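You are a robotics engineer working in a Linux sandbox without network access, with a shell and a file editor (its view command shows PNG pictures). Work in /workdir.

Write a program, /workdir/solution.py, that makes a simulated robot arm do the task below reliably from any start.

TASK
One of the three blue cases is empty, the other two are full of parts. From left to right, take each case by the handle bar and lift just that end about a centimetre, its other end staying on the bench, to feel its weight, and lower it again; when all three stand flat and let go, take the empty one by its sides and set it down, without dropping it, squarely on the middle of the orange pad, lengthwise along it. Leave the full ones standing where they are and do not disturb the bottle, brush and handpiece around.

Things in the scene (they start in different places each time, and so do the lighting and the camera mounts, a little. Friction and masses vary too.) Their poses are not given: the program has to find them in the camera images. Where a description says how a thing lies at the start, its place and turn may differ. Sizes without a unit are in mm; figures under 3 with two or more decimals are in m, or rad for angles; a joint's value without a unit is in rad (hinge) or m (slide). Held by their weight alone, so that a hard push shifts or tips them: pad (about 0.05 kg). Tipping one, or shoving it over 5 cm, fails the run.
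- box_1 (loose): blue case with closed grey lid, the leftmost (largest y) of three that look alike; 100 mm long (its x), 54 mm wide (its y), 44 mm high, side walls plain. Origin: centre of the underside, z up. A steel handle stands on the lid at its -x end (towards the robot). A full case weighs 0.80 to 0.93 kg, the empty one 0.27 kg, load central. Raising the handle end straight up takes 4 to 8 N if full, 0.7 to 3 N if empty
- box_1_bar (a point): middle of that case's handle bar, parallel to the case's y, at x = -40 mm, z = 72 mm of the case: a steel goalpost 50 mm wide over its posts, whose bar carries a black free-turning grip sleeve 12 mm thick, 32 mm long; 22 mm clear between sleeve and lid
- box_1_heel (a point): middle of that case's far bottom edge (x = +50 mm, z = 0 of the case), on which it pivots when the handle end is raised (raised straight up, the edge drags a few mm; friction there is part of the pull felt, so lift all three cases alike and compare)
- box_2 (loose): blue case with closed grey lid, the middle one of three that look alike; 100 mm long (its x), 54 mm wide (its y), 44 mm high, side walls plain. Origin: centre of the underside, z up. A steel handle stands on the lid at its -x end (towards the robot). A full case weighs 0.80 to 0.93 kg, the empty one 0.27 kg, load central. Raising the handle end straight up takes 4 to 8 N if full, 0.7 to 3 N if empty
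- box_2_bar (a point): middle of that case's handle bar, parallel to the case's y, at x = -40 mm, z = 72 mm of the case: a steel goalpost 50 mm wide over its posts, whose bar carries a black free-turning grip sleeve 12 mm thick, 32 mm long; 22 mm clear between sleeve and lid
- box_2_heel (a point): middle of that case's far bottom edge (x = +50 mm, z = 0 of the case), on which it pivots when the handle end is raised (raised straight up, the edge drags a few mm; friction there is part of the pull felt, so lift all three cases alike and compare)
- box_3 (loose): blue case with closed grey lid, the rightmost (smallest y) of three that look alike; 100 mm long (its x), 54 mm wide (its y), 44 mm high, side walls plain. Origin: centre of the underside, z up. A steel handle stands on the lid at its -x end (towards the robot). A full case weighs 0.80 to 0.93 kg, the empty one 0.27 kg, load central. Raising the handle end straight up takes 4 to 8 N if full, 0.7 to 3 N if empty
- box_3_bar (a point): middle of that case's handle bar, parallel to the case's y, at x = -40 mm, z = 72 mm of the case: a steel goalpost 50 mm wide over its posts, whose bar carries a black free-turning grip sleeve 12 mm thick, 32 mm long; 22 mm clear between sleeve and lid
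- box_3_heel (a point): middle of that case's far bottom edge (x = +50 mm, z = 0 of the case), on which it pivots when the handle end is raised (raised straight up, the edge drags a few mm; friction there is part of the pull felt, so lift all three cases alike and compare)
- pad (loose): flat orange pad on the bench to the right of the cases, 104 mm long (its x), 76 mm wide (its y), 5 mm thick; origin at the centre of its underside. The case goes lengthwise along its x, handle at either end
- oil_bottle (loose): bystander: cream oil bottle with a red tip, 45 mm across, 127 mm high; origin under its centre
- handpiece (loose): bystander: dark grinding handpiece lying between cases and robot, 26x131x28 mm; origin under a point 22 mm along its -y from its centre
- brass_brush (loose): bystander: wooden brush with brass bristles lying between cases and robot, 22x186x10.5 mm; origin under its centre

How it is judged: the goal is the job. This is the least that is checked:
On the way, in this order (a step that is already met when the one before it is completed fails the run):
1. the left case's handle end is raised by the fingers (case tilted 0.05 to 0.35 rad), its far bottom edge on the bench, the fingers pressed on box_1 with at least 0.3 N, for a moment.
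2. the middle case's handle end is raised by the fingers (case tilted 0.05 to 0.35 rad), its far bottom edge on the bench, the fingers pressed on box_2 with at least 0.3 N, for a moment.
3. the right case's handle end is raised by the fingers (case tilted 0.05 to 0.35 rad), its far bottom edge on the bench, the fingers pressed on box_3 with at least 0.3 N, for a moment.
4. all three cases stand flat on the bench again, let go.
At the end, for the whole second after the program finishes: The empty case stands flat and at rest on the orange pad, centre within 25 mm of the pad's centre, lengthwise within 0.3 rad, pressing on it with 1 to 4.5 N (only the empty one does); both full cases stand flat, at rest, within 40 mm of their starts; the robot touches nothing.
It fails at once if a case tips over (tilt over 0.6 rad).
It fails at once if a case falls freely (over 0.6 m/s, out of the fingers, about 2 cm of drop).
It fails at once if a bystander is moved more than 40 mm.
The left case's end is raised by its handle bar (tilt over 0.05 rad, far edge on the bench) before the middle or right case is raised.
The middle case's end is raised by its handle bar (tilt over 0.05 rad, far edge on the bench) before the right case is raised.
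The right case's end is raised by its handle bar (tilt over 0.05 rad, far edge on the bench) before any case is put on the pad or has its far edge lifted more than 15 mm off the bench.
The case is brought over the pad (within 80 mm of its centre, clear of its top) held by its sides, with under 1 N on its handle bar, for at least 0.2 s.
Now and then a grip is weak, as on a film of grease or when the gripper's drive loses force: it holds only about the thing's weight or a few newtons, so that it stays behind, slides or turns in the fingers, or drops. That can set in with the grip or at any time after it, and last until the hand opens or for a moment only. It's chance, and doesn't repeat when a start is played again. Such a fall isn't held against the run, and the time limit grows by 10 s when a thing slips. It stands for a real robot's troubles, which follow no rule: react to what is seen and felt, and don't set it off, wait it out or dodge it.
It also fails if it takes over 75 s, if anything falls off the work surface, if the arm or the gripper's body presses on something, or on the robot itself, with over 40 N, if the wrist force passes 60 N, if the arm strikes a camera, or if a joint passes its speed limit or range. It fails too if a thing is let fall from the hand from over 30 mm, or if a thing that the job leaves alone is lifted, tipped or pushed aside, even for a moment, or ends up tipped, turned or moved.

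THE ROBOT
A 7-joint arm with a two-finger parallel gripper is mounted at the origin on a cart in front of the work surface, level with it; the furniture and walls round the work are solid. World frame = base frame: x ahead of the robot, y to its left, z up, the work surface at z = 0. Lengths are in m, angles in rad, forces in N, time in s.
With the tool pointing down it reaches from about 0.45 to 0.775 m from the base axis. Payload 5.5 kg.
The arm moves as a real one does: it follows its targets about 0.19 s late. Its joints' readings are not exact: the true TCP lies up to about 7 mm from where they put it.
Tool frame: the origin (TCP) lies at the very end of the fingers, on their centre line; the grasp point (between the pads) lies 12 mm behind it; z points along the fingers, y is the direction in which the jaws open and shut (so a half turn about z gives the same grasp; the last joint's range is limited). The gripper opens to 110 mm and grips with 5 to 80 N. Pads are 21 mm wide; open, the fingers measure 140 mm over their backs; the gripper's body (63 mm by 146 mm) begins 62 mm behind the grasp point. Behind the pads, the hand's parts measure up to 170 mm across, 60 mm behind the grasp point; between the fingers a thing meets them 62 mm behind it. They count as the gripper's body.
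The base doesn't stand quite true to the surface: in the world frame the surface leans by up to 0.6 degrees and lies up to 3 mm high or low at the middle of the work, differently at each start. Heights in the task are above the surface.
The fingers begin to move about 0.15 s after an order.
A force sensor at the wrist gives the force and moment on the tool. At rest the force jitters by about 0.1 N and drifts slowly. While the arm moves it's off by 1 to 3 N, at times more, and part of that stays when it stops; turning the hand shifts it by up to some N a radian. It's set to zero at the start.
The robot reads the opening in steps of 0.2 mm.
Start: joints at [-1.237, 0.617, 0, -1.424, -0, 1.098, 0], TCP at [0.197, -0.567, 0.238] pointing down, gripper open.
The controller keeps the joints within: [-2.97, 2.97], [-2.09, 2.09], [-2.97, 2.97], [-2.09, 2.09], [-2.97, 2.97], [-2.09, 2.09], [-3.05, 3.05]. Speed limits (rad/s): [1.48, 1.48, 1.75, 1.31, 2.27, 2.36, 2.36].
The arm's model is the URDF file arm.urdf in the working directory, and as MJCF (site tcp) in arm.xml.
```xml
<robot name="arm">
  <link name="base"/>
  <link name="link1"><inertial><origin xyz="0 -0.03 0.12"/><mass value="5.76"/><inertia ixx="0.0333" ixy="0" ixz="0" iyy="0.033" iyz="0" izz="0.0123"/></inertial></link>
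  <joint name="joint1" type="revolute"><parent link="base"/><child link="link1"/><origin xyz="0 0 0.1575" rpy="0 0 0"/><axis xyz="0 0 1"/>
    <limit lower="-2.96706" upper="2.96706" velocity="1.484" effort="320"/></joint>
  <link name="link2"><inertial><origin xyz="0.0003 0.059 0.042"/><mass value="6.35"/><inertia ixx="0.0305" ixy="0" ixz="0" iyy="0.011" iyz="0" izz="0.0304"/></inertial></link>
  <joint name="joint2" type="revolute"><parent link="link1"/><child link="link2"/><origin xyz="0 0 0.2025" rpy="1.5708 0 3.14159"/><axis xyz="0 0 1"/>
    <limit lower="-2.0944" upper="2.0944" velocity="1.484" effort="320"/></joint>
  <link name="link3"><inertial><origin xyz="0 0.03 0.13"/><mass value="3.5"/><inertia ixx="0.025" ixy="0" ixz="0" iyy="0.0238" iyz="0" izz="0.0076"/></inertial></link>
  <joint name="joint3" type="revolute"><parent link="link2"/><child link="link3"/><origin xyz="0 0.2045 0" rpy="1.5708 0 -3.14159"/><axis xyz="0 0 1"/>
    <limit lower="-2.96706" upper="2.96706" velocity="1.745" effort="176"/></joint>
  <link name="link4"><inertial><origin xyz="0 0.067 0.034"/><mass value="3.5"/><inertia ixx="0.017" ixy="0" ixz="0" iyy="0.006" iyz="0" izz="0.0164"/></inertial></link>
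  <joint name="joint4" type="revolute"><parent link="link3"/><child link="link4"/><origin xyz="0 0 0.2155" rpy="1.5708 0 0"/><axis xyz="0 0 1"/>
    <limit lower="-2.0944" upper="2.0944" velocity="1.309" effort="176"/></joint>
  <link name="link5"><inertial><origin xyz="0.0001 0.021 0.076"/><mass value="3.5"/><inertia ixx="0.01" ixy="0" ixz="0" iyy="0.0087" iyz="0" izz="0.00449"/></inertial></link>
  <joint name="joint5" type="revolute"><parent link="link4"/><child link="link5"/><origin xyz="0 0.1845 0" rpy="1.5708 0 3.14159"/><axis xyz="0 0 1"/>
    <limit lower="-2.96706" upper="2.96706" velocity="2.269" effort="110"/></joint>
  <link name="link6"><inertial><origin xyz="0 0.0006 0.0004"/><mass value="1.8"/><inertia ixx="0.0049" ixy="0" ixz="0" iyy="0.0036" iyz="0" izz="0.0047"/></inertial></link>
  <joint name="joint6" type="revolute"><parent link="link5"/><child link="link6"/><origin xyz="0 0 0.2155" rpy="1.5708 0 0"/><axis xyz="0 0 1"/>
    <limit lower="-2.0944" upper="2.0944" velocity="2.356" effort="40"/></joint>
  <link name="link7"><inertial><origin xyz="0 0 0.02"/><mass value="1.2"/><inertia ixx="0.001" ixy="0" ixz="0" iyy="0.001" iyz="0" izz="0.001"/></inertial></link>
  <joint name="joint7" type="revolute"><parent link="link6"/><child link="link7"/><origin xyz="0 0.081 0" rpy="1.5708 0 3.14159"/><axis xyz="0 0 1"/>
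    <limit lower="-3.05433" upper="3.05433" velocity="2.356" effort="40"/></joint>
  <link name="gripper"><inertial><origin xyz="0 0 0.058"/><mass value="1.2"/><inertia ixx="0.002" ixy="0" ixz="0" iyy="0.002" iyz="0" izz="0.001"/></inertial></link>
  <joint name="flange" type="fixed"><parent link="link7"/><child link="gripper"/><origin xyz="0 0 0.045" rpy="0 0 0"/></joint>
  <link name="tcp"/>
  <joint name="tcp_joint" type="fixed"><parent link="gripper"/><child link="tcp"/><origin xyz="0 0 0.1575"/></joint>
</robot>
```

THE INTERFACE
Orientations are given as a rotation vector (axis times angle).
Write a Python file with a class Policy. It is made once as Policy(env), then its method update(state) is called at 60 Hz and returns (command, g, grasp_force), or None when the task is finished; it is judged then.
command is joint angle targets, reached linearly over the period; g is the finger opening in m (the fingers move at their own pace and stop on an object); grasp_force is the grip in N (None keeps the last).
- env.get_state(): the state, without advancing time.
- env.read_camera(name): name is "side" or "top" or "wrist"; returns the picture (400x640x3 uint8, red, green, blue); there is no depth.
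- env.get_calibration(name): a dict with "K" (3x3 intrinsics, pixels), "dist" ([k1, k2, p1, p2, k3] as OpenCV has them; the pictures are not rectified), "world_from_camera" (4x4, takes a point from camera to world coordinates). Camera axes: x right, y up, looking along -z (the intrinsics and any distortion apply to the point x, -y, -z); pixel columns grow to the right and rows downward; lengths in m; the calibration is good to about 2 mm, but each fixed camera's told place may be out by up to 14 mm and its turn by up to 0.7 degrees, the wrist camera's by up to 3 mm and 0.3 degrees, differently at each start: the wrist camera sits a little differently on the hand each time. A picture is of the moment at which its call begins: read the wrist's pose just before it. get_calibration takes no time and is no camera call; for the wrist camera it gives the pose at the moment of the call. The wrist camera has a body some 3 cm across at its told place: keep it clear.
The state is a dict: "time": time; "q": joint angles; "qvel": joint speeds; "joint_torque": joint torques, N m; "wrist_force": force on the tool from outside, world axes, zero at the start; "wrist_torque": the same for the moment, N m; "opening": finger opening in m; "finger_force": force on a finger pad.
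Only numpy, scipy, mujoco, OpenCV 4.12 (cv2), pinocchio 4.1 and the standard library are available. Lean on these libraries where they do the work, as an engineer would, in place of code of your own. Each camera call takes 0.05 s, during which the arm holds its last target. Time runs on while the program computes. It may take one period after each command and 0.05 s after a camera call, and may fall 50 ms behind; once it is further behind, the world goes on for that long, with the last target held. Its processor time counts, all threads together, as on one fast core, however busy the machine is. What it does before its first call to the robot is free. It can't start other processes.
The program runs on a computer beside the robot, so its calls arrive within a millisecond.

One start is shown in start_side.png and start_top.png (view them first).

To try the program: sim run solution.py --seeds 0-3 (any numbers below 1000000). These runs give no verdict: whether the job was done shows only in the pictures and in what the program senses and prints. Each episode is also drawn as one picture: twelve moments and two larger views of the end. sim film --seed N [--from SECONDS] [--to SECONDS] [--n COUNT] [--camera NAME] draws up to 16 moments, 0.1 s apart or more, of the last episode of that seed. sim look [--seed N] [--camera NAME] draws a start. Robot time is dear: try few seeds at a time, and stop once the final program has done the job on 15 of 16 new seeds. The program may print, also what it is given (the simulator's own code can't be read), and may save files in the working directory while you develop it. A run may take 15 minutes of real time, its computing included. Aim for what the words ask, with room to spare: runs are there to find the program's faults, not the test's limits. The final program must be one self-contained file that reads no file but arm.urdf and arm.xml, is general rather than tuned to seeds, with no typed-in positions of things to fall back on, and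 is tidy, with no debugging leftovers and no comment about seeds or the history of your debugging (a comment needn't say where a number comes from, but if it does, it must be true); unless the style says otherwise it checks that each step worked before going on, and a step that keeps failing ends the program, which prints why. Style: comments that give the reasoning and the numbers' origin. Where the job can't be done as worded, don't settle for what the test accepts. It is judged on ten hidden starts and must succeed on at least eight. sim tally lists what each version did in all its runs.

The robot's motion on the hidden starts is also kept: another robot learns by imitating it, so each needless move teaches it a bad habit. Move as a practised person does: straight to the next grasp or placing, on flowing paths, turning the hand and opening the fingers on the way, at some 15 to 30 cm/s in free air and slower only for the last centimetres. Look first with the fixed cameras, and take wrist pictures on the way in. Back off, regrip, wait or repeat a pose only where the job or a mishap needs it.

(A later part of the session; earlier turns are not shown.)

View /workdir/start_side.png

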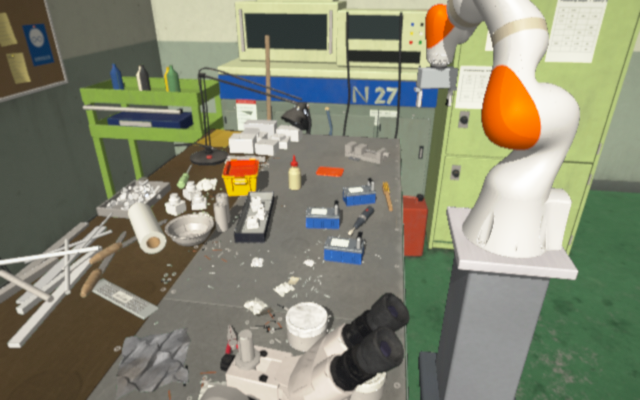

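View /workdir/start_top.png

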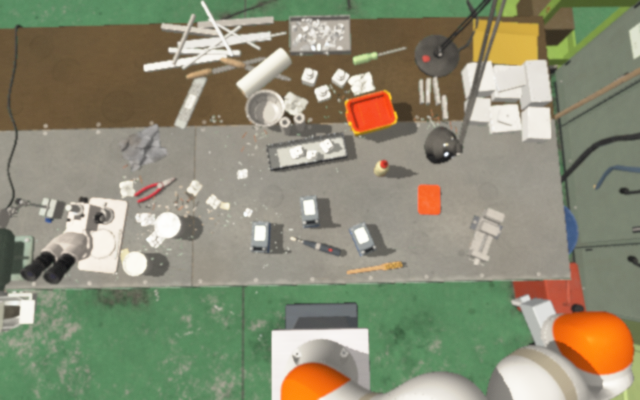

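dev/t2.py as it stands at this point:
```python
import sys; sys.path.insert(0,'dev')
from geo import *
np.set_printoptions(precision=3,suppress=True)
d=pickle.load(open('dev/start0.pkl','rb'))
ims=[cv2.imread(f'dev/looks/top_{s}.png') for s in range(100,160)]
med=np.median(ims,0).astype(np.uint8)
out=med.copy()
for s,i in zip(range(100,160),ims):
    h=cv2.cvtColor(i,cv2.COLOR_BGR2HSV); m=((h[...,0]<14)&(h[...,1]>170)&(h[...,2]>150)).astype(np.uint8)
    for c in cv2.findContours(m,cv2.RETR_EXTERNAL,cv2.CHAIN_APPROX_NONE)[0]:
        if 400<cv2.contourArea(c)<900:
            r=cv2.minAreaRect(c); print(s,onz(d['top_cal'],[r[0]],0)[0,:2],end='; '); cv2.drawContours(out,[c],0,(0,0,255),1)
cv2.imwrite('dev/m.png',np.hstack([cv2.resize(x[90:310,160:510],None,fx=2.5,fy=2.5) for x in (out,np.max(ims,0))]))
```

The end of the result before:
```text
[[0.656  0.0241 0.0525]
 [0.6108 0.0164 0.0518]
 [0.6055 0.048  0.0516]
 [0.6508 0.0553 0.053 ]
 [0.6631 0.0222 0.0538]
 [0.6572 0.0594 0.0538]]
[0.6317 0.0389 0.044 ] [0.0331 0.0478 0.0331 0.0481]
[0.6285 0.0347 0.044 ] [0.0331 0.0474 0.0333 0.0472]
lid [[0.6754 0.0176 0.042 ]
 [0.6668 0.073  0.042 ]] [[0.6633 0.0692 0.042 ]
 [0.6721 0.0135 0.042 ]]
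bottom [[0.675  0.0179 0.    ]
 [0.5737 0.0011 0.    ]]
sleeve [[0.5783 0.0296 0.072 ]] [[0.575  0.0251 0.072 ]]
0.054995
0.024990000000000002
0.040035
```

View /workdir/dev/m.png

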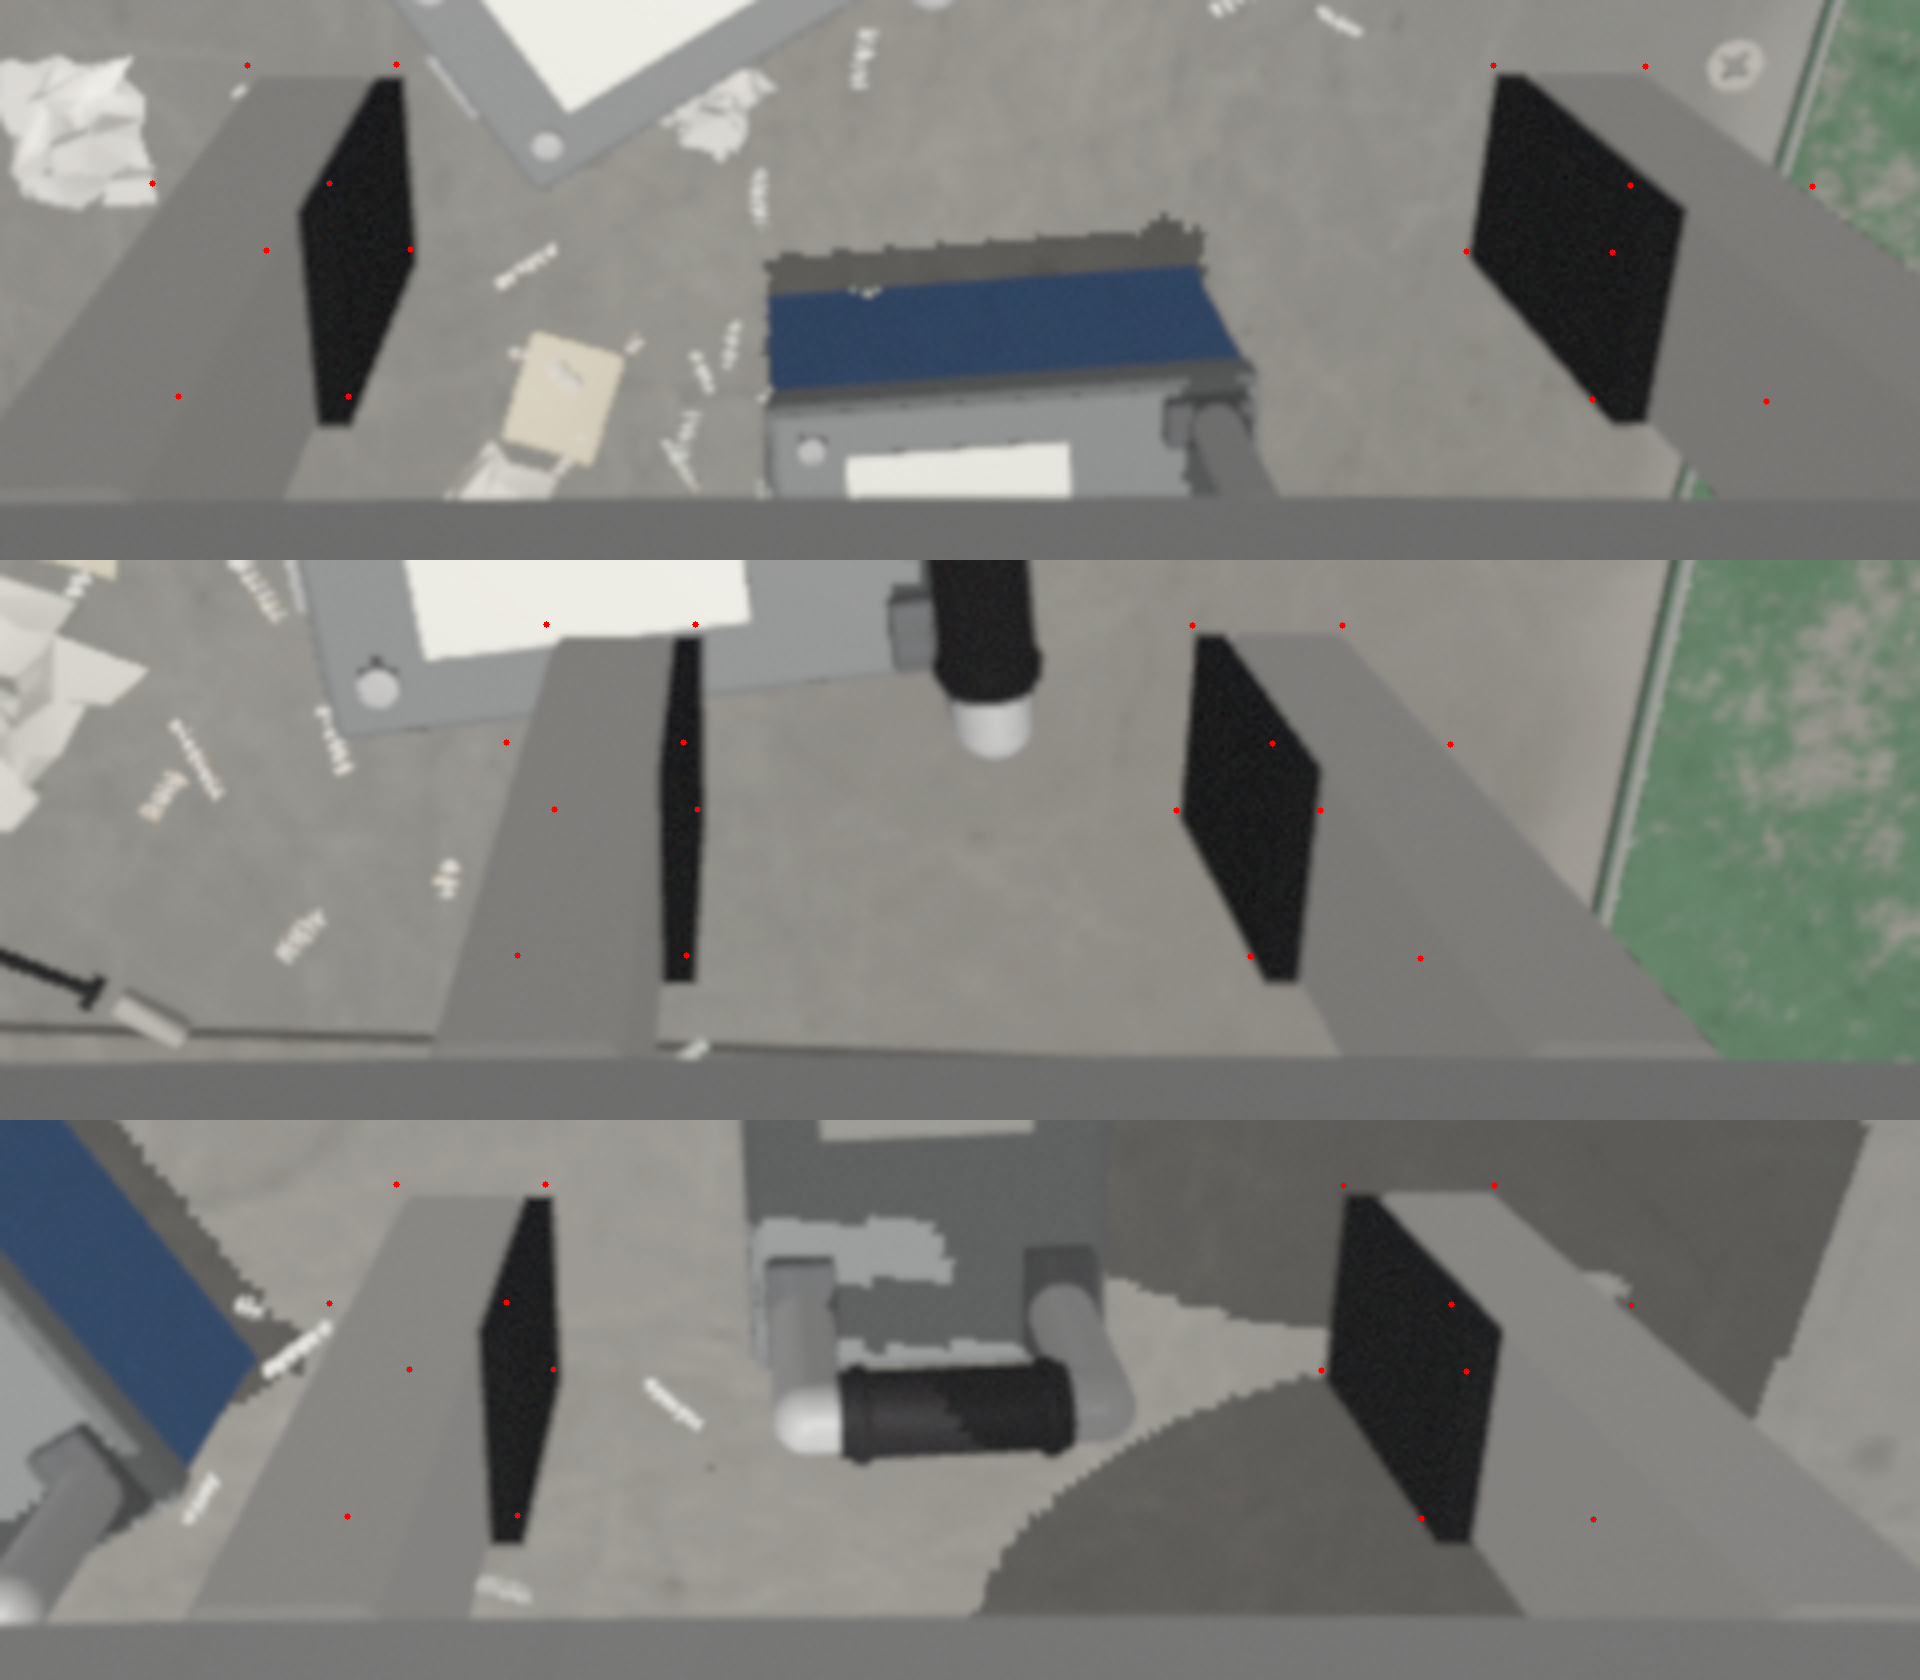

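```bash
cd /workdir; cat > dev/a_vision.py <<'E'
"""Weigh three cases by their handle bars, then put the empty one on the orange pad.

The fixed cameras give a rough map; wrist pictures taken on the way in refine each target.
Each handle is raised along the arc about the case's heel, so that nothing is dragged, and
the cases are compared by the moment about that heel. Every grip is watched by camera and
force, since any of them may be weak.

Units are m, rad, N and s. A thing's pose is (x, y, z, yaw, pitch, roll); the hand always
points down, so its place is (x, y, z, yaw), yaw being the bearing of its camera side.
"""
import cv2
import mujoco
import numpy as np
from scipy.optimize import least_squares
from scipy.spatial.transform import Rotation

cv2.setNumThreads(1)  # processor time counts over all threads

# Sizes from the task description, in each thing's own frame.
CASE = np.array([0.100, 0.054, 0.044])
BAR = np.array([-0.040, 0.0, 0.072])
HEEL = np.array([0.050, 0.0, 0.0])
SLEEVE_RADIUS = 0.006
PAD = np.array([0.104, 0.076, 0.005])
BOTTLE_RADIUS, BOTTLE_HEIGHT = 0.0225, 0.127
FINGER_HALF_WIDTH, FINGER_THICKNESS = 0.0105, 0.015
GRASP_DEPTH = 0.012  # TCP to grasp point
PALM_DEPTH = 0.072  # TCP to the nearest parts of the gripper's body
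PALM_HALF = np.array([0.0315, 0.085])

# Measured in wrist pictures: the white label on each lid and the black finger pads.
LABEL_CENTRE = np.array([0.012, 0.0, 0.044])
LABEL_HALF = np.array([0.023, 0.016])
FINGER_PAD_LENGTH, FINGER_PAD_THICKNESS = 0.026, 0.003

X, Y, Z = np.eye(3)


class Failure(Exception):
    """A step could not be done; the message says why."""


def wrap(angle):
    return (angle + np.pi) % (2 * np.pi) - np.pi


def frame(pose):
    """4x4 transform of a pose. A positive pitch raises a case's handle end."""
    T = np.eye(4)
    T[:3, :3] = Rotation.from_euler("ZYX", pose[3:]).as_matrix()
    T[:3, 3] = pose[:3]
    return T


def pose_of(T):
    return np.r_[T[:3, 3], Rotation.from_matrix(T[:3, :3]).as_euler("ZYX")]


def apply(T, points):
    return points @ T[:3, :3].T + T[:3, 3]


def corners(low, high):
    return np.array([[x, y, z] for x in (low[0], high[0]) for y in (low[1], high[1])
                     for z in (low[2], high[2])])


# ------------------------------------------------------------------------------ vision

class Shot:
    """A picture with its camera geometry."""

    def __init__(self, rgb, calibration):
        self.rgb = rgb
        self.K, self.dist = calibration["K"], calibration["dist"]
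        self.T = calibration["world_from_camera"] @ np.diag([1.0, -1, -1, 1])  # OpenCV's axes
        self.hidden = np.zeros(rgb.shape[:2], np.uint8)
        red, green, blue = cv2.split(rgb.astype(np.float32))
        self.channels = {"grey": (red + green + blue) / 3, "blue": blue - red, "orange": red - green}

    @property
    def eye(self):
        return self.T[:3, 3]

    def project(self, points):
        local = (np.atleast_2d(points) - self.eye) @ self.T[:3, :3]
        return cv2.projectPoints(local, np.zeros(3), np.zeros(3), self.K, self.dist)[0][:, 0]

    def on_plane(self, pixels, z):
        """Where the pixels' rays meet the level plane at height z."""
        flat = cv2.undistortPoints(np.float64(pixels).reshape(-1, 1, 2), self.K, self.dist)[:, 0]
        rays = np.c_[flat, np.ones(len(flat))] @ self.T[:3, :3].T
        return self.eye + rays * ((z - self.eye[2]) / rays[:, 2:])

    def plan_view(self, image, origin, step, size):
        """The image laid on the level plane through origin; columns run along x, rows along y."""
        homography = self.T[:3, :3].T @ np.c_[step * X, step * Y, origin - self.eye]
        maps = cv2.initUndistortRectifyMap(self.K, self.dist, np.linalg.inv(homography), np.eye(3),
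                                           tuple(int(n) for n in size), cv2.CV_32FC1)
        return cv2.remap(image, *maps, cv2.INTER_LINEAR, borderMode=cv2.BORDER_REPLICATE)

    def hide(self, points):
        """Mark what the convex body spanned by the points covers, so no edge is sought there."""
        cv2.fillConvexPoly(self.hidden, cv2.convexHull(np.int32(self.project(points))), 1)

    def sees(self, pixels, border=0):
        limit = np.array(self.hidden.shape[::-1]) - 1
        column, row = np.clip(np.int32(pixels), 0, limit).T
        inside = ((pixels >= border) & (pixels <= limit - border)).all(axis=1)
        return inside & (self.hidden[row, column] == 0)


class Edge:
    """Points along a straight model edge, with the side on which a channel is brighter."""

    def __init__(self, start, end, brighter, channel, count):
        self.points = np.linspace(start, end, count)
        self.along = np.tile((end - start) / np.linalg.norm(end - start), (count, 1))
        self.brighter = np.tile(brighter, (count, 1))
        self.channel = [channel] * count


def rectangle_sides(half):
    """(outward direction, midpoint, half-length vector) of each side of a level rectangle."""
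    return [(sign * out, sign * out * half[i], along * half[1 - i])
            for i, (out, along) in enumerate([(X, Y), (Y, X)]) for sign in (1, -1)]


def case_edges(eye):
    """The case's edges seen from eye (case frame). The lid's rim is left out: it is bench grey."""
    edges = [Edge(LABEL_CENTRE + mid - 0.88 * run, LABEL_CENTRE + mid + 0.88 * run, -out, "grey", 14)
             for out, mid, run in rectangle_sides(LABEL_HALF)]
    flank = np.cross(Y, BAR - eye)
    flank /= np.linalg.norm(flank)
    for out in (flank, -flank):  # the sleeve's outline, short of its collars
        mid = BAR + SLEEVE_RADIUS * out
        edges.append(Edge(mid - 0.010 * Y, mid + 0.010 * Y, out, "grey", 8))
    for out, mid, run in rectangle_sides(CASE / 2):
        if (eye - mid) @ out > 0.12 * eye[2]:  # enough of this blue wall shows to find its foot
            edges.append(Edge(mid - 0.9 * run, mid + 0.9 * run, Z, "blue", 16))
    return edges


def pad_edges(eye):
    """The pad's outline: lower edges on the sides facing eye, else upper; its corners are round."""
    edges = []
    for out, mid, run in rectangle_sides(PAD / 2):
        mid = mid + Z * (0.0 if (eye - mid) @ out > 0 else PAD[2])
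        edges.append(Edge(mid - 0.7 * run, mid + 0.7 * run, -out, "orange", 16))
    return edges


def finger_edges(opening):
    """Outline of the open fingers' black pads, in the tool frame (the camera is on its -x side)."""
    edges = []
    for out in (Y, -Y):
        near, far = (out * opening / 2 + side * FINGER_HALF_WIDTH * X for side in (-1, 1))
        back = near + out * FINGER_PAD_THICKNESS
        edges += [Edge(near + 0.002 * X, far - 0.002 * X, Z, "grey", 12),
                  Edge(far - 0.003 * Z, far - (FINGER_PAD_LENGTH - 0.003) * Z, X, "grey", 12),
                  Edge(back - 0.003 * Z, back - (FINGER_PAD_LENGTH - 0.003) * Z, out, "grey", 12)]
    return edges


def snap(shot, points, along, brighter, channel, reach):
    """Search across each projected edge point, within reach pixels, for a step of the right sign.

    Steps count relative to the local brightness, so they weigh alike in light and in shadow.
    Returns the pixels found, the edge normals there, and which points were visible and found.
    """
    pixels = shot.project(points)
    normal = (shot.project(points + 1e-3 * along) - pixels) @ [[0, 1], [-1, 0]]
    normal /= np.linalg.norm(normal, axis=1, keepdims=True)
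    normal *= np.sign(((shot.project(points + 1e-3 * brighter) - pixels) * normal).sum(1))[:, None]
    offsets = np.arange(-reach - 2, reach + 3)
    lines = np.float32(pixels[:, None] + offsets[:, None] * normal[:, None])
    profiles = {name: cv2.remap(image, lines, None, cv2.INTER_LINEAR)
                for name, image in shot.channels.items()}
    profile = np.array([profiles[name][i] for i, name in enumerate(channel)])
    slope = profile[:, 2:] - profile[:, :-2]
    contrast = np.minimum(slope / (profiles["grey"][:, 1:-1] + 8), 0.5)
    peak = np.zeros(slope.shape, bool)
    peak[:, 1:-1] = (slope[:, 1:-1] >= slope[:, :-2]) & (slope[:, 1:-1] > slope[:, 2:])
    best = np.argmax(peak * contrast * np.exp(-0.5 * (offsets[1:-1] / reach) ** 2), axis=1)
    best = np.clip(best, 1, slope.shape[1] - 2)
    rows = np.arange(len(points))
    before, at, after = (slope[rows, best + k] for k in (-1, 0, 1))
    shift = offsets[1:-1][best] + 0.5 * (after - before) / np.maximum(2 * at - before - after, 1e-3)
    visible = shot.sees(pixels, border=reach + 2)
    found = visible & peak[rows, best] & (contrast[rows, best] > 0.2)
    return pixels + shift[:, None] * normal, normal, visible, found


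def fit_edges(shot, edges_from, guess, sigma, reaches=(8, 4, 3), base=np.eye(4)):
    """Fit a pose (given in the frame base) to a picture; sigma is how far guess may be out.

    Returns the pose and the share of the visible edge points that agree with it to a pixel.
    """
    change = np.zeros(6)  # in units of sigma
    for reach in reaches:
        T = base @ frame(guess + change * sigma)
        edges = edges_from(apply(np.linalg.inv(T), shot.eye))
        points, along, brighter, channel = (np.concatenate([getattr(edge, name) for edge in edges])
                                            for name in ("points", "along", "brighter", "channel"))
        pixels, normal, visible, found = snap(shot, apply(T, points), along @ T[:3, :3].T,
                                              brighter @ T[:3, :3].T, channel, reach)
        if found.sum() < 20:
            return guess, 0.0

        def misfit(change):
            seen = shot.project(apply(base @ frame(guess + change * sigma), points[found]))
            return ((seen - pixels[found]) * normal[found]).sum(1)

        def residuals(change):
            # A Cauchy loss on the edge points only: shadows and crumbs make false edges.
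            error, scale = misfit(change), reach / 5
            return np.r_[np.sign(error) * scale * np.sqrt(np.log1p((error / scale) ** 2)), change]

        change = least_squares(residuals, change, method="lm", ftol=1e-3, max_nfev=60).x
    return guess + change * sigma, (np.abs(misfit(change)) < 1).sum() / visible.sum()


def search_cases(shot, centre, half, yaws, step, gap):
    """Score every upright case pose within half (x, y) of centre; yield peaks, best first.

    The score (1 at most) asks for a label brighter than the lid, gap either side of its rim,
    and a sleeve darker than the lid. Log brightness makes that hold in shadow too.
    """
    border = int(0.065 / step)
    count = np.int32(2 * np.asarray(half) / step) + 1
    corner = centre - np.r_[half, 0]
    image = np.log(shot.channels["grey"] + 8)
    lid, bar = (shot.plan_view(image, corner + [-border * step, -border * step, z], step,
                               count + 2 * border) for z in (CASE[2], BAR[2]))
    label_pairs = [(LABEL_CENTRE + mid + t * run - gap * out, LABEL_CENTRE + mid + t * run + gap * out)
                   for out, mid, run in rectangle_sides(LABEL_HALF) for t in (-0.65, 0, 0.65)]
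    sleeve_pairs = [(BAR + t * Y + 0.014 * X, BAR + t * Y) for t in (-0.009, 0, 0.009)]

    def contrast(view, pairs, yaw, enough):
        cells = np.int32(np.round(apply(frame([0, 0, 0, yaw, 0, 0]), np.array(pairs)) / step)) + border
        total = 0
        for pair in cells:
            bright, dark = (view[j:j + count[1], i:i + count[0]] for i, j, _ in pair)
            total = total + np.clip((bright - dark) / enough, -1, 1)
        return total / len(pairs)

    scores = np.array([0.75 * contrast(lid, label_pairs, yaw, 0.4)
                       + 0.25 * contrast(bar, sleeve_pairs, yaw, 0.8) for yaw in yaws])
    score, turn = scores.max(axis=0), scores.argmax(axis=0)
    while True:
        _, best, _, (i, j) = cv2.minMaxLoc(score)
        if best < 0.4:
            return
        yield best, np.r_[corner + [i * step, j * step, 0], yaws[turn[j, i]], 0, 0]
        cv2.circle(score, (i, j), int(CASE[1] / step), 0, -1)


def blobs(mask):
    return [c[:, 0] for c in cv2.findContours(np.uint8(mask), cv2.RETR_EXTERNAL, cv2.CHAIN_APPROX_NONE)[0]]


def find_cases(top, side):
    """The three cases, left to right: lid patterns from above with a blue wall in the side view."""
    blue = side.channels["blue"] > 0.6 * side.channels["grey"] + 10
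    cases = []
    # The search covers all that the arm reaches ahead of it, with handles towards the robot.
    for _, pose in search_cases(top, np.array([0.58, 0, 0]), (0.22, 0.55),
                                np.linspace(-1, 1, 21), step=0.003, gap=0.0045):
        # The two cameras may disagree by 3 cm, hence the widened box.
        box = apply(frame(pose), corners(-CASE / 2 * [1, 1, 0] - 0.015, CASE * [0.5, 0.5, 1] + 0.015))
        region = np.zeros(blue.shape, np.uint8)
        cv2.fillConvexPoly(region, cv2.convexHull(np.int32(side.project(box))), 1)
        if (blue & (region > 0)).sum() > 0.04 * region.sum():
            cases.append(pose)
        if len(cases) == 3:
            return sorted(cases, key=lambda pose: -pose[1])
    raise Failure(f"the fixed cameras show only {len(cases)} of the three cases")


def find_pad(top):
    """The orange patch within reach whose size is the pad's (a bin is orange too, but larger)."""
    best, least = None, 0.025
    for outline in blobs(top.channels["orange"] > 0.55 * top.channels["grey"] + 10):
        centre, size, angle = cv2.minAreaRect(np.float32(top.on_plane(outline, PAD[2])[:, :2]))
        error = np.abs(np.sort(size)[::-1] - PAD[:2]).sum()
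        if error < least and centre[0] > 0.25 and np.hypot(*centre) < 0.85:
            yaw = np.radians(angle) + (np.pi / 2 if size[1] > size[0] else 0)
            best, least = np.r_[centre, 0, wrap(2 * yaw) / 2, 0, 0], error
    if best is None:
        raise Failure("the top camera shows no orange pad")
    return best


def find_bottle(top, side):
    """The bottle's foot, from its small red cap seen at cap height by both cameras, or None."""
    def red_spots(shot):
        red, green, blue = cv2.split(shot.rgb.astype(np.float32))
        spots = []
        for outline in blobs((red > 1.9 * green) & (red > 70) & (green < 1.35 * blue + 5)):
            if 8 <= len(outline) <= 50:
                spots.append(shot.on_plane(outline.mean(axis=0), BOTTLE_CAP_HEIGHT)[0])
        return spots

    pairs = [(np.linalg.norm(a - b), *a[:2]) for a in red_spots(top) for b in red_spots(side)
             if 0.35 < a[0] and np.hypot(*a[:2]) < 0.95]
    if not pairs or min(pairs)[0] > 0.07:
        return None
    return np.r_[min(pairs)[1:], 0]


BOTTLE_CAP_HEIGHT = 0.10


def find_lamp(top, side, pad):
    """(centre, radius) of the dark lamp head hanging near the pad, or None.

    It is a dark disc from above; its height is where that line of sight is darkest from the side.
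    """
    grey = top.channels["grey"]
    column, row = np.int32(top.project(pad[:3])[0])
    bench = np.median(grey[max(row - 50, 0):row + 50, max(column - 50, 0):column + 50])
    dark = cv2.morphologyEx(np.uint8(grey < 0.68 * bench), cv2.MORPH_CLOSE, np.ones((3, 3), np.uint8))
    dark &= np.abs(top.channels["orange"]) + np.abs(top.channels["blue"]) < 0.25 * grey + 8
    dark = cv2.morphologyEx(cv2.morphologyEx(dark, cv2.MORPH_CLOSE, np.ones((7, 7), np.uint8)),
                            cv2.MORPH_OPEN, cv2.getStructuringElement(cv2.MORPH_ELLIPSE, (23, 23)))
    discs = [cv2.minEnclosingCircle(outline) for outline in blobs(dark)]
    if not discs:
        return None
    pixel, radius = min(discs, key=lambda disc: np.hypot(disc[0][0] - column, disc[0][1] - row))
    sight = np.array([top.on_plane(pixel, z)[0] for z in np.arange(0.05, 0.35, 0.01)])
    darkness = cv2.remap(cv2.blur(side.channels["grey"], (15, 15)), np.float32(side.project(sight))[None],
                         None, cv2.INTER_LINEAR, borderMode=cv2.BORDER_REPLICATE)
    centre = sight[darkness.argmin()]
    return centre, radius / top.K[0, 0] * np.linalg.norm(centre - top.eye)
E
cat > dev/t5.py <<'E'
import sys,pickle,time; sys.path.insert(0,'dev')
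from a_vision import *
np.set_printoptions(precision=3,suppress=True,linewidth=200)
d=pickle.load(open('dev/start0.pkl','rb'))
ims=[]
for s in range(100,160):
    top=Shot(cv2.imread(f'dev/looks/top_{s}.png')[...,::-1],d['top_cal']);side=Shot(cv2.imread(f'dev/looks/side_{s}.png')[...,::-1],d['side_cal'])
    t=time.time()
    c=list(search_cases(top, np.array([0.58, 0, 0]), (0.22, 0.55),np.linspace(-1, 1, 21), step=0.003, gap=0.0045));t=time.time()-t
    try: cs=find_cases(top,side)
    except Failure as e: print(e); cs=[x[1] for x in c[:3]]
    pad=find_pad(top);b=find_bottle(top,side);L=find_lamp(top,side,pad)
    print(s,f'{t:.2f}',np.array([x[0] for x in c[:5]]),np.array([x[3] for x in cs]),'gap',np.array([min(np.linalg.norm(cs[i][:2]-cs[i+1][:2]) for i in (0,1)),np.linalg.norm(cs[2][:2]-pad[:2])]),'pad',pad[[0,1,3]],'b',b if b is None else np.array([np.linalg.norm(b[:2]-cs[2][:2]),np.linalg.norm(b[:2]-pad[:2])]),L and np.r_[L[0],L[1]])
    im=top.rgb[...,::-1].copy()
    for p in cs: cv2.polylines(im,[np.int32(top.project(apply(frame(p),np.array([[-.05,-.027,.044],[.05,-.027,.044],[.05,.027,.044],[-.05,.027,.044]])))*16)],False,(0,255,0),1,cv2.LINE_AA,4)
    if b is not None: cv2.circle(im,tuple(np.int32(top.project(b+[0,0,.1])[0])),7,(255,0,0))
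    if L: cv2.circle(im,tuple(np.int32(top.project(L[0])[0])),int(L[1]*409/1.25),(255,0,255))
    ims.append(im[115:285,175:490])
cv2.imwrite('dev/m.png',np.vstack([np.hstack(ims[i:i+6]) for i in range(0,60,6)]))
E
python3 dev/t5.py
```

View /workdir/dev/m.png

```text
100 0.03 [0.656 0.651 0.645 0.625 0.604] [-0.3  0.3 -0.1] gap [0.182 0.264] pad [ 0.473 -0.24  -0.122] b [0.563 0.827] [ 0.675 -0.307  0.34   0.05 ]
101 0.02 [0.702 0.651 0.633 0.593 0.57 ] [ 0.1 -0.1  0.5] gap [0.153 0.136] pad [ 0.593 -0.225  0.358] b [0.177 0.125] [ 0.674 -0.327  0.3    0.054]
the fixed cameras show only 0 of the three cases
102 0.02 [0.668 0.661 0.62  0.596 0.581] [0.  0.2 0.3] gap [0.217 0.6  ] pad [ 0.52  -0.422  0.11 ] b [0.318 0.496] [ 0.698 -0.34   0.33   0.054]
103 0.02 [0.674 0.652 0.622 0.579 0.572] [0.1 0.  0.4] gap [0.096 0.211] pad [ 0.593 -0.344 -0.116] b [0.125 0.184] [ 0.669 -0.316  0.33   0.053]
104 0.02 [0.719 0.623 0.594 0.56  0.541] [-0.3 -0.1  0.1] gap [0.169 0.295] pad [ 0.518 -0.363 -0.004] b [0.123 0.25 ] [ 0.697 -0.336  0.34   0.054]
105 0.02 [0.592 0.572 0.568 0.565 0.542] [-0.1  0.   0.3] gap [0.162 0.231] pad [ 0.528 -0.368 -0.311] b None [ 0.706 -0.343  0.31   0.056]
106 0.02 [0.855 0.837 0.815 0.648 0.589] [ 0.7 -0.2 -0.4] gap [0.09  0.292] pad [ 0.443 -0.338 -0.614] b [0.222 0.339] [ 0.663 -0.306  0.34   0.057]
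107 0.02 [0.675 0.675 0.667 0.662 0.621] [ 0.2  0.5 -0.4] gap [0.179 0.159] pad [ 0.553 -0.255  0.49 ] b [0.208 0.108] [ 0.686 -0.331  0.33   0.055]
108 0.02 [0.708 0.636 0.631 0.6   0.587] [0.2 0.8 0.6] gap [0.143 0.423] pad [ 0.512 -0.374  0.274] b [0.278 0.251] [ 0.679 -0.343  0.34   0.055]
109 0.02 [0.64  0.581 0.572 0.552 0.547] [-0.4 -0.3 -0.3] gap [0.128 0.288] pad [ 0.546 -0.369 -0.278] b [0.199 0.185] [ 0.664 -0.338  0.33   0.054]
110 0.02 [0.892 0.879 0.873 0.723 0.592] [0.3 0.4 0.1] gap [0.168 0.229] pad [ 0.449 -0.211  0.051] b [0.224 0.235] [0.227 0.013 0.23  0.103]
111 0.02 [0.993 0.954 0.922 0.661 0.607] [-0.3  0.1  0.1] gap [0.148 0.232] pad [ 0.644 -0.308  0.529] b [0.104 0.143] [ 0.692 -0.348  0.32   0.059]
112 0.02 [0.916 0.912 0.905 0.643 0.615] [-0.3 -0.1  0.2] gap [0.199 0.156] pad [ 0.577 -0.347 -0.55 ] b [0.207 0.168] [ 0.681 -0.344  0.32   0.055]
113 0.02 [0.6   0.58  0.543 0.543 0.527] [ 0.3 -0.6 -0.3] gap [0.228 0.272] pad [ 0.511 -0.414  0.137] b [0.155 0.277] [ 0.679 -0.327  0.33   0.053]
114 0.02 [0.576 0.575 0.569 0.547 0.53 ] [ 0.5  0.4 -0.4] gap [0.149 0.179] pad [ 0.499 -0.412 -0.278] b [0.181 0.184] [ 0.681 -0.336  0.33   0.055]
the fixed cameras show only 0 of the three cases
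115 0.02 [0.684 0.657 0.58  0.572 0.539] [-0.3 -0.4  0.3] gap [0.107 0.224] pad [ 0.609 -0.236 -0.605] b [0.104 0.132] [ 0.681 -0.339  0.32   0.055]
116 0.02 [0.677 0.595 0.553 0.527 0.52 ] [ 0.3 -0.1 -0.3] gap [0.125 0.199] pad [ 0.593 -0.284 -0.632] b [0.738 0.866] [ 0.691 -0.344  0.24   0.057]
117 0.02 [0.86  0.725 0.721 0.618 0.6  ] [-0.4 -0.2 -0.3] gap [0.16  0.227] pad [ 0.55  -0.275 -0.117] b [0.238 0.116] [ 0.447 -0.2    0.32   0.099]
118 0.02 [0.872 0.82  0.809 0.615 0.592] [0.  0.6 0.5] gap [0.122 0.258] pad [ 0.515 -0.219 -0.31 ] b [0.264 0.192] [ 0.671 -0.323  0.32   0.054]
119 0.02 [0.607 0.585 0.555 0.551 0.543] [-0.8 -0.5  0.2] gap [0.113 0.254] pad [ 0.589 -0.276  0.293] b [0.163 0.133] [ 0.685 -0.302  0.34   0.051]
120 0.02 [0.57  0.558 0.533 0.529 0.515] [-0.3 -0.5 -0.1] gap [0.149 0.264] pad [ 0.496 -0.346  0.133] b [0.208 0.265] [ 0.716 -0.338  0.24   0.06 ]
121 0.02 [0.827 0.827 0.804 0.591 0.575] [ 0.4 -0.4  0.5] gap [0.184 0.199] pad [ 0.559 -0.25   0.193] b [0.209 0.118] [ 0.355 -0.265  0.29   0.032]
122 0.02 [0.802 0.773 0.764 0.553 0.552] [-0.3 -0.3  0.1] gap [0.108 0.334] pad [ 0.429 -0.24   0.42 ] b [0.539 0.835] [ 0.229 -0.029  0.1    0.07 ]
123 0.02 [0.759 0.741 0.711 0.626 0.593] [-0.4 -0.5 -0.3] gap [0.182 0.237] pad [ 0.506 -0.391 -0.602] b [0.138 0.281] [ 0.687 -0.328  0.33   0.053]
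124 0.02 [0.632 0.614 0.583 0.58  0.572] [-0.6  0.4  0.3] gap [0.089 0.503] pad [ 0.572 -0.333 -0.394] b [0.423 0.163] [ 0.702 -0.372  0.22   0.06 ]
125 0.02 [0.705 0.692 0.667 0.552 0.543] [0.  0.5 0.4] gap [0.172 0.198] pad [ 0.55  -0.257  0.327] b [0.159 0.191] [ 0.691 -0.344  0.33   0.054]
126 0.02 [0.659 0.653 0.626 0.563 0.56 ] [0.4 0.8 0.2] gap [0.178 0.336] pad [ 0.633 -0.297 -0.004] b [0.556 0.891] [ 0.696 -0.317  0.33   0.055]
127 0.02 [0.801 0.766 0.749 0.629 0.542] [ 0.6  0.  -0.3] gap [0.134 0.311] pad [ 0.533 -0.349  0.245] b [0.186 0.208] [ 0.695 -0.34   0.32   0.054]
128 0.02 [0.767 0.748 0.736 0.585 0.535] [0.  0.3 0. ] gap [0.182 0.142] pad [ 0.583 -0.323 -0.518] b [0.145 0.226] [ 0.708 -0.324  0.32   0.055]
the fixed cameras show only 0 of the three cases
129 0.02 [0.927 0.837 0.772 0.632 0.603] [ 0.5 -0.3  0.2] gap [0.128 0.351] pad [ 0.501 -0.403  0.306] b [0.116 0.262] [ 0.667 -0.335  0.32   0.055]
130 0.02 [0.601 0.598 0.576 0.554 0.544] [-0.3  0.  -0.1] gap [0.203 0.131] pad [ 0.496 -0.285 -0.412] b [0.741 0.87 ] [ 0.699 -0.307  0.34   0.054]
131 0.02 [0.78  0.754 0.727 0.684 0.626] [-0.3 -0.3  0.1] gap [0.119 0.193] pad [ 0.52  -0.243 -0.197] b [0.189 0.2  ] [ 0.687 -0.335  0.33   0.053]
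132 0.02 [0.979 0.795 0.759 0.582 0.547] [0.2 0.3 0.3] gap [0.192 0.179] pad [ 0.481 -0.263 -0.026] b None [ 0.677 -0.314  0.34   0.051]
133 0.02 [0.869 0.845 0.818 0.578 0.53 ] [0.4 0.6 0.4] gap [0.15 0.33] pad [ 0.492 -0.352  0.314] b [0.244 0.239] [ 0.677 -0.323  0.34   0.054]
134 0.02 [0.748 0.694 0.632 0.56  0.542] [0.3 0.2 0. ] gap [0.172 0.195] pad [ 0.454 -0.298 -0.121] b [0.12  0.272] [ 0.351 -0.349  0.17   0.053]
135 0.02 [0.859 0.846 0.785 0.576 0.53 ] [ 0.6  0.  -0.3] gap [0.156 0.125] pad [ 0.519 -0.256  0.568] b [0.13  0.206] [ 0.234 -0.06   0.05   0.042]
136 0.02 [0.573 0.556 0.554 0.55  0.535] [-0.3 -0.3 -0.3] gap [0.127 0.154] pad [ 0.589 -0.199  0.293] b [0.164 0.101] [ 0.673 -0.319  0.34   0.052]
the fixed cameras show only 0 of the three cases
137 0.02 [0.68  0.674 0.615 0.597 0.565] [0.6 0.6 0.3] gap [0.168 0.592] pad [ 0.547 -0.396  0.362] b None [ 0.696 -0.33   0.34   0.055]
138 0.02 [0.613 0.595 0.583 0.523 0.481] [ 0.2 -0.1 -0.3] gap [0.155 0.329] pad [ 0.426 -0.306  0.513] b [0.292 0.283] [ 0.673 -0.325  0.32   0.052]
139 0.02 [0.7   0.666 0.665 0.562 0.556] [0.1 0.3 0.2] gap [0.133 0.267] pad [ 0.382 -0.16   0.451] b [0.214 0.296] [ 0.334 -0.245  0.3    0.055]
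140 0.02 [0.967 0.93  0.907 0.643 0.583] [0.1 0.1 0.3] gap [0.188 0.245] pad [ 0.59  -0.393 -0.204] b [0.15  0.253] [ 0.672 -0.306  0.32   0.037]
the fixed cameras show only 2 of the three cases
141 0.02 [0.931 0.872 0.865 0.594 0.585] [0.3 0.  0.2] gap [0.205 0.299] pad [ 0.549 -0.148 -0.448] b [0.34  0.143] [ 0.66  -0.31   0.34   0.052]
the fixed cameras show only 0 of the three cases
142 0.02 [0.654 0.648 0.607 0.566 0.556] [0.5 0.1 0.5] gap [0.12  0.356] pad [ 0.44  -0.322  0.379] b [0.281 0.251] [ 0.673 -0.313  0.32   0.053]
143 0.02 [0.872 0.853 0.807 0.586 0.528] [ 0.1 -0.3  0.2] gap [0.184 0.248] pad [ 0.506 -0.341  0.562] b None [ 0.691 -0.321  0.34   0.051]
144 0.02 [0.59  0.533 0.527 0.523 0.52 ] [-1.  -0.4 -0.4] gap [0.163 0.165] pad [ 0.585 -0.269 -0.004] b [0.794 0.849] [ 0.679 -0.315  0.34   0.053]
the fixed cameras show only 0 of the three cases
145 0.02 [0.809 0.805 0.795 0.606 0.56 ] [ 0.  -0.3 -0.2] gap [0.114 0.598] pad [ 0.502 -0.338  0.375] b [0.463 0.286] [ 0.692 -0.321  0.32   0.054]
146 0.02 [0.826 0.756 0.719 0.697 0.69 ] [-0.3  0.   0.1] gap [0.157 0.222] pad [ 0.537 -0.347 -0.409] b [0.206 0.226] [ 0.683 -0.318  0.34   0.05 ]
the fixed cameras show only 0 of the three cases
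147 0.02 [0.753 0.69  0.658 0.59  0.577] [ 0.3 -0.1 -0.5] gap [0.189 0.187] pad [ 0.616 -0.259 -0.004] b [0.725 0.849] [ 0.681 -0.315  0.32   0.055]
the fixed cameras show only 0 of the three cases
148 0.02 [0.636 0.621 0.614 0.589 0.567] [ 0.   0.3 -0.2] gap [0.215 0.629] pad [ 0.443 -0.33   0.569] b [0.506 0.285] [ 0.259 -0.065  0.33   0.031]
149 0.02 [0.645 0.635 0.6   0.571 0.56 ] [ 0.1  0.4 -0.6] gap [0.132 0.145] pad [ 0.463 -0.239 -0.004] b [0.242 0.228] [ 0.67  -0.33   0.32   0.055]
150 0.02 [0.629 0.578 0.576 0.571 0.557] [ 0.  -0.5  0.2] gap [0.177 0.177] pad [ 0.455 -0.255  0.352] b [0.114 0.263] [ 0.682 -0.338  0.32   0.056]
151 0.02 [0.887 0.844 0.753 0.621 0.596] [0.1 0.3 0.3] gap [0.174 0.195] pad [ 0.598 -0.372 -0.277] b [0.152 0.191] [ 0.616 -0.511  0.26   0.047]
152 0.02 [0.682 0.65  0.644 0.543 0.533] [0.1 0.  0. ] gap [0.153 0.192] pad [ 0.493 -0.238  0.3  ] b [0.106 0.237] [ 0.673 -0.332  0.34   0.054]
153 0.02 [0.848 0.846 0.816 0.62  0.542] [0.8 0.6 0.1] gap [0.164 0.276] pad [ 0.573 -0.274 -0.09 ] b [0.225 0.141] [ 0.679 -0.32   0.32   0.054]
154 0.02 [0.97  0.837 0.816 0.639 0.571] [-0.1  0.4  0.4] gap [0.216 0.113] pad [ 0.578 -0.285 -0.028] b [0.137 0.128] [ 0.678 -0.331  0.31   0.056]
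the fixed cameras show only 2 of the three cases
155 0.02 [0.778 0.725 0.698 0.588 0.581] [0.3 0.  0.5] gap [0.314 0.479] pad [ 0.599 -0.345 -0.088] b [0.44  0.915] [ 0.673 -0.324  0.34   0.055]
156 0.02 [0.848 0.814 0.814 0.581 0.573] [-0.4  0.  -0.1] gap [0.18  0.126] pad [ 0.41  -0.336  0.447] b [0.303 0.333] [ 0.245 -0.048  0.34   0.043]
157 0.02 [0.827 0.794 0.738 0.687 0.598] [ 0.1  0.5 -0.1] gap [0.178 0.329] pad [ 0.425 -0.324 -0.182] b [0.182 0.267] [ 0.68  -0.317  0.32   0.052]
158 0.02 [0.726 0.704 0.673 0.537 0.527] [0.3 0.6 0. ] gap [0.162 0.237] pad [ 0.604 -0.172 -0.39 ] b [0.169 0.098] [ 0.705 -0.355  0.19   0.058]
the fixed cameras show only 0 of the three cases
159 0.02 [0.599 0.593 0.581 0.573 0.572] [ 0.3 -0.4  0.2] gap [0.136 0.359] pad [ 0.585 -0.258 -0.025] b [0.279 0.133] [ 0.681 -0.331  0.33   0.054]
```

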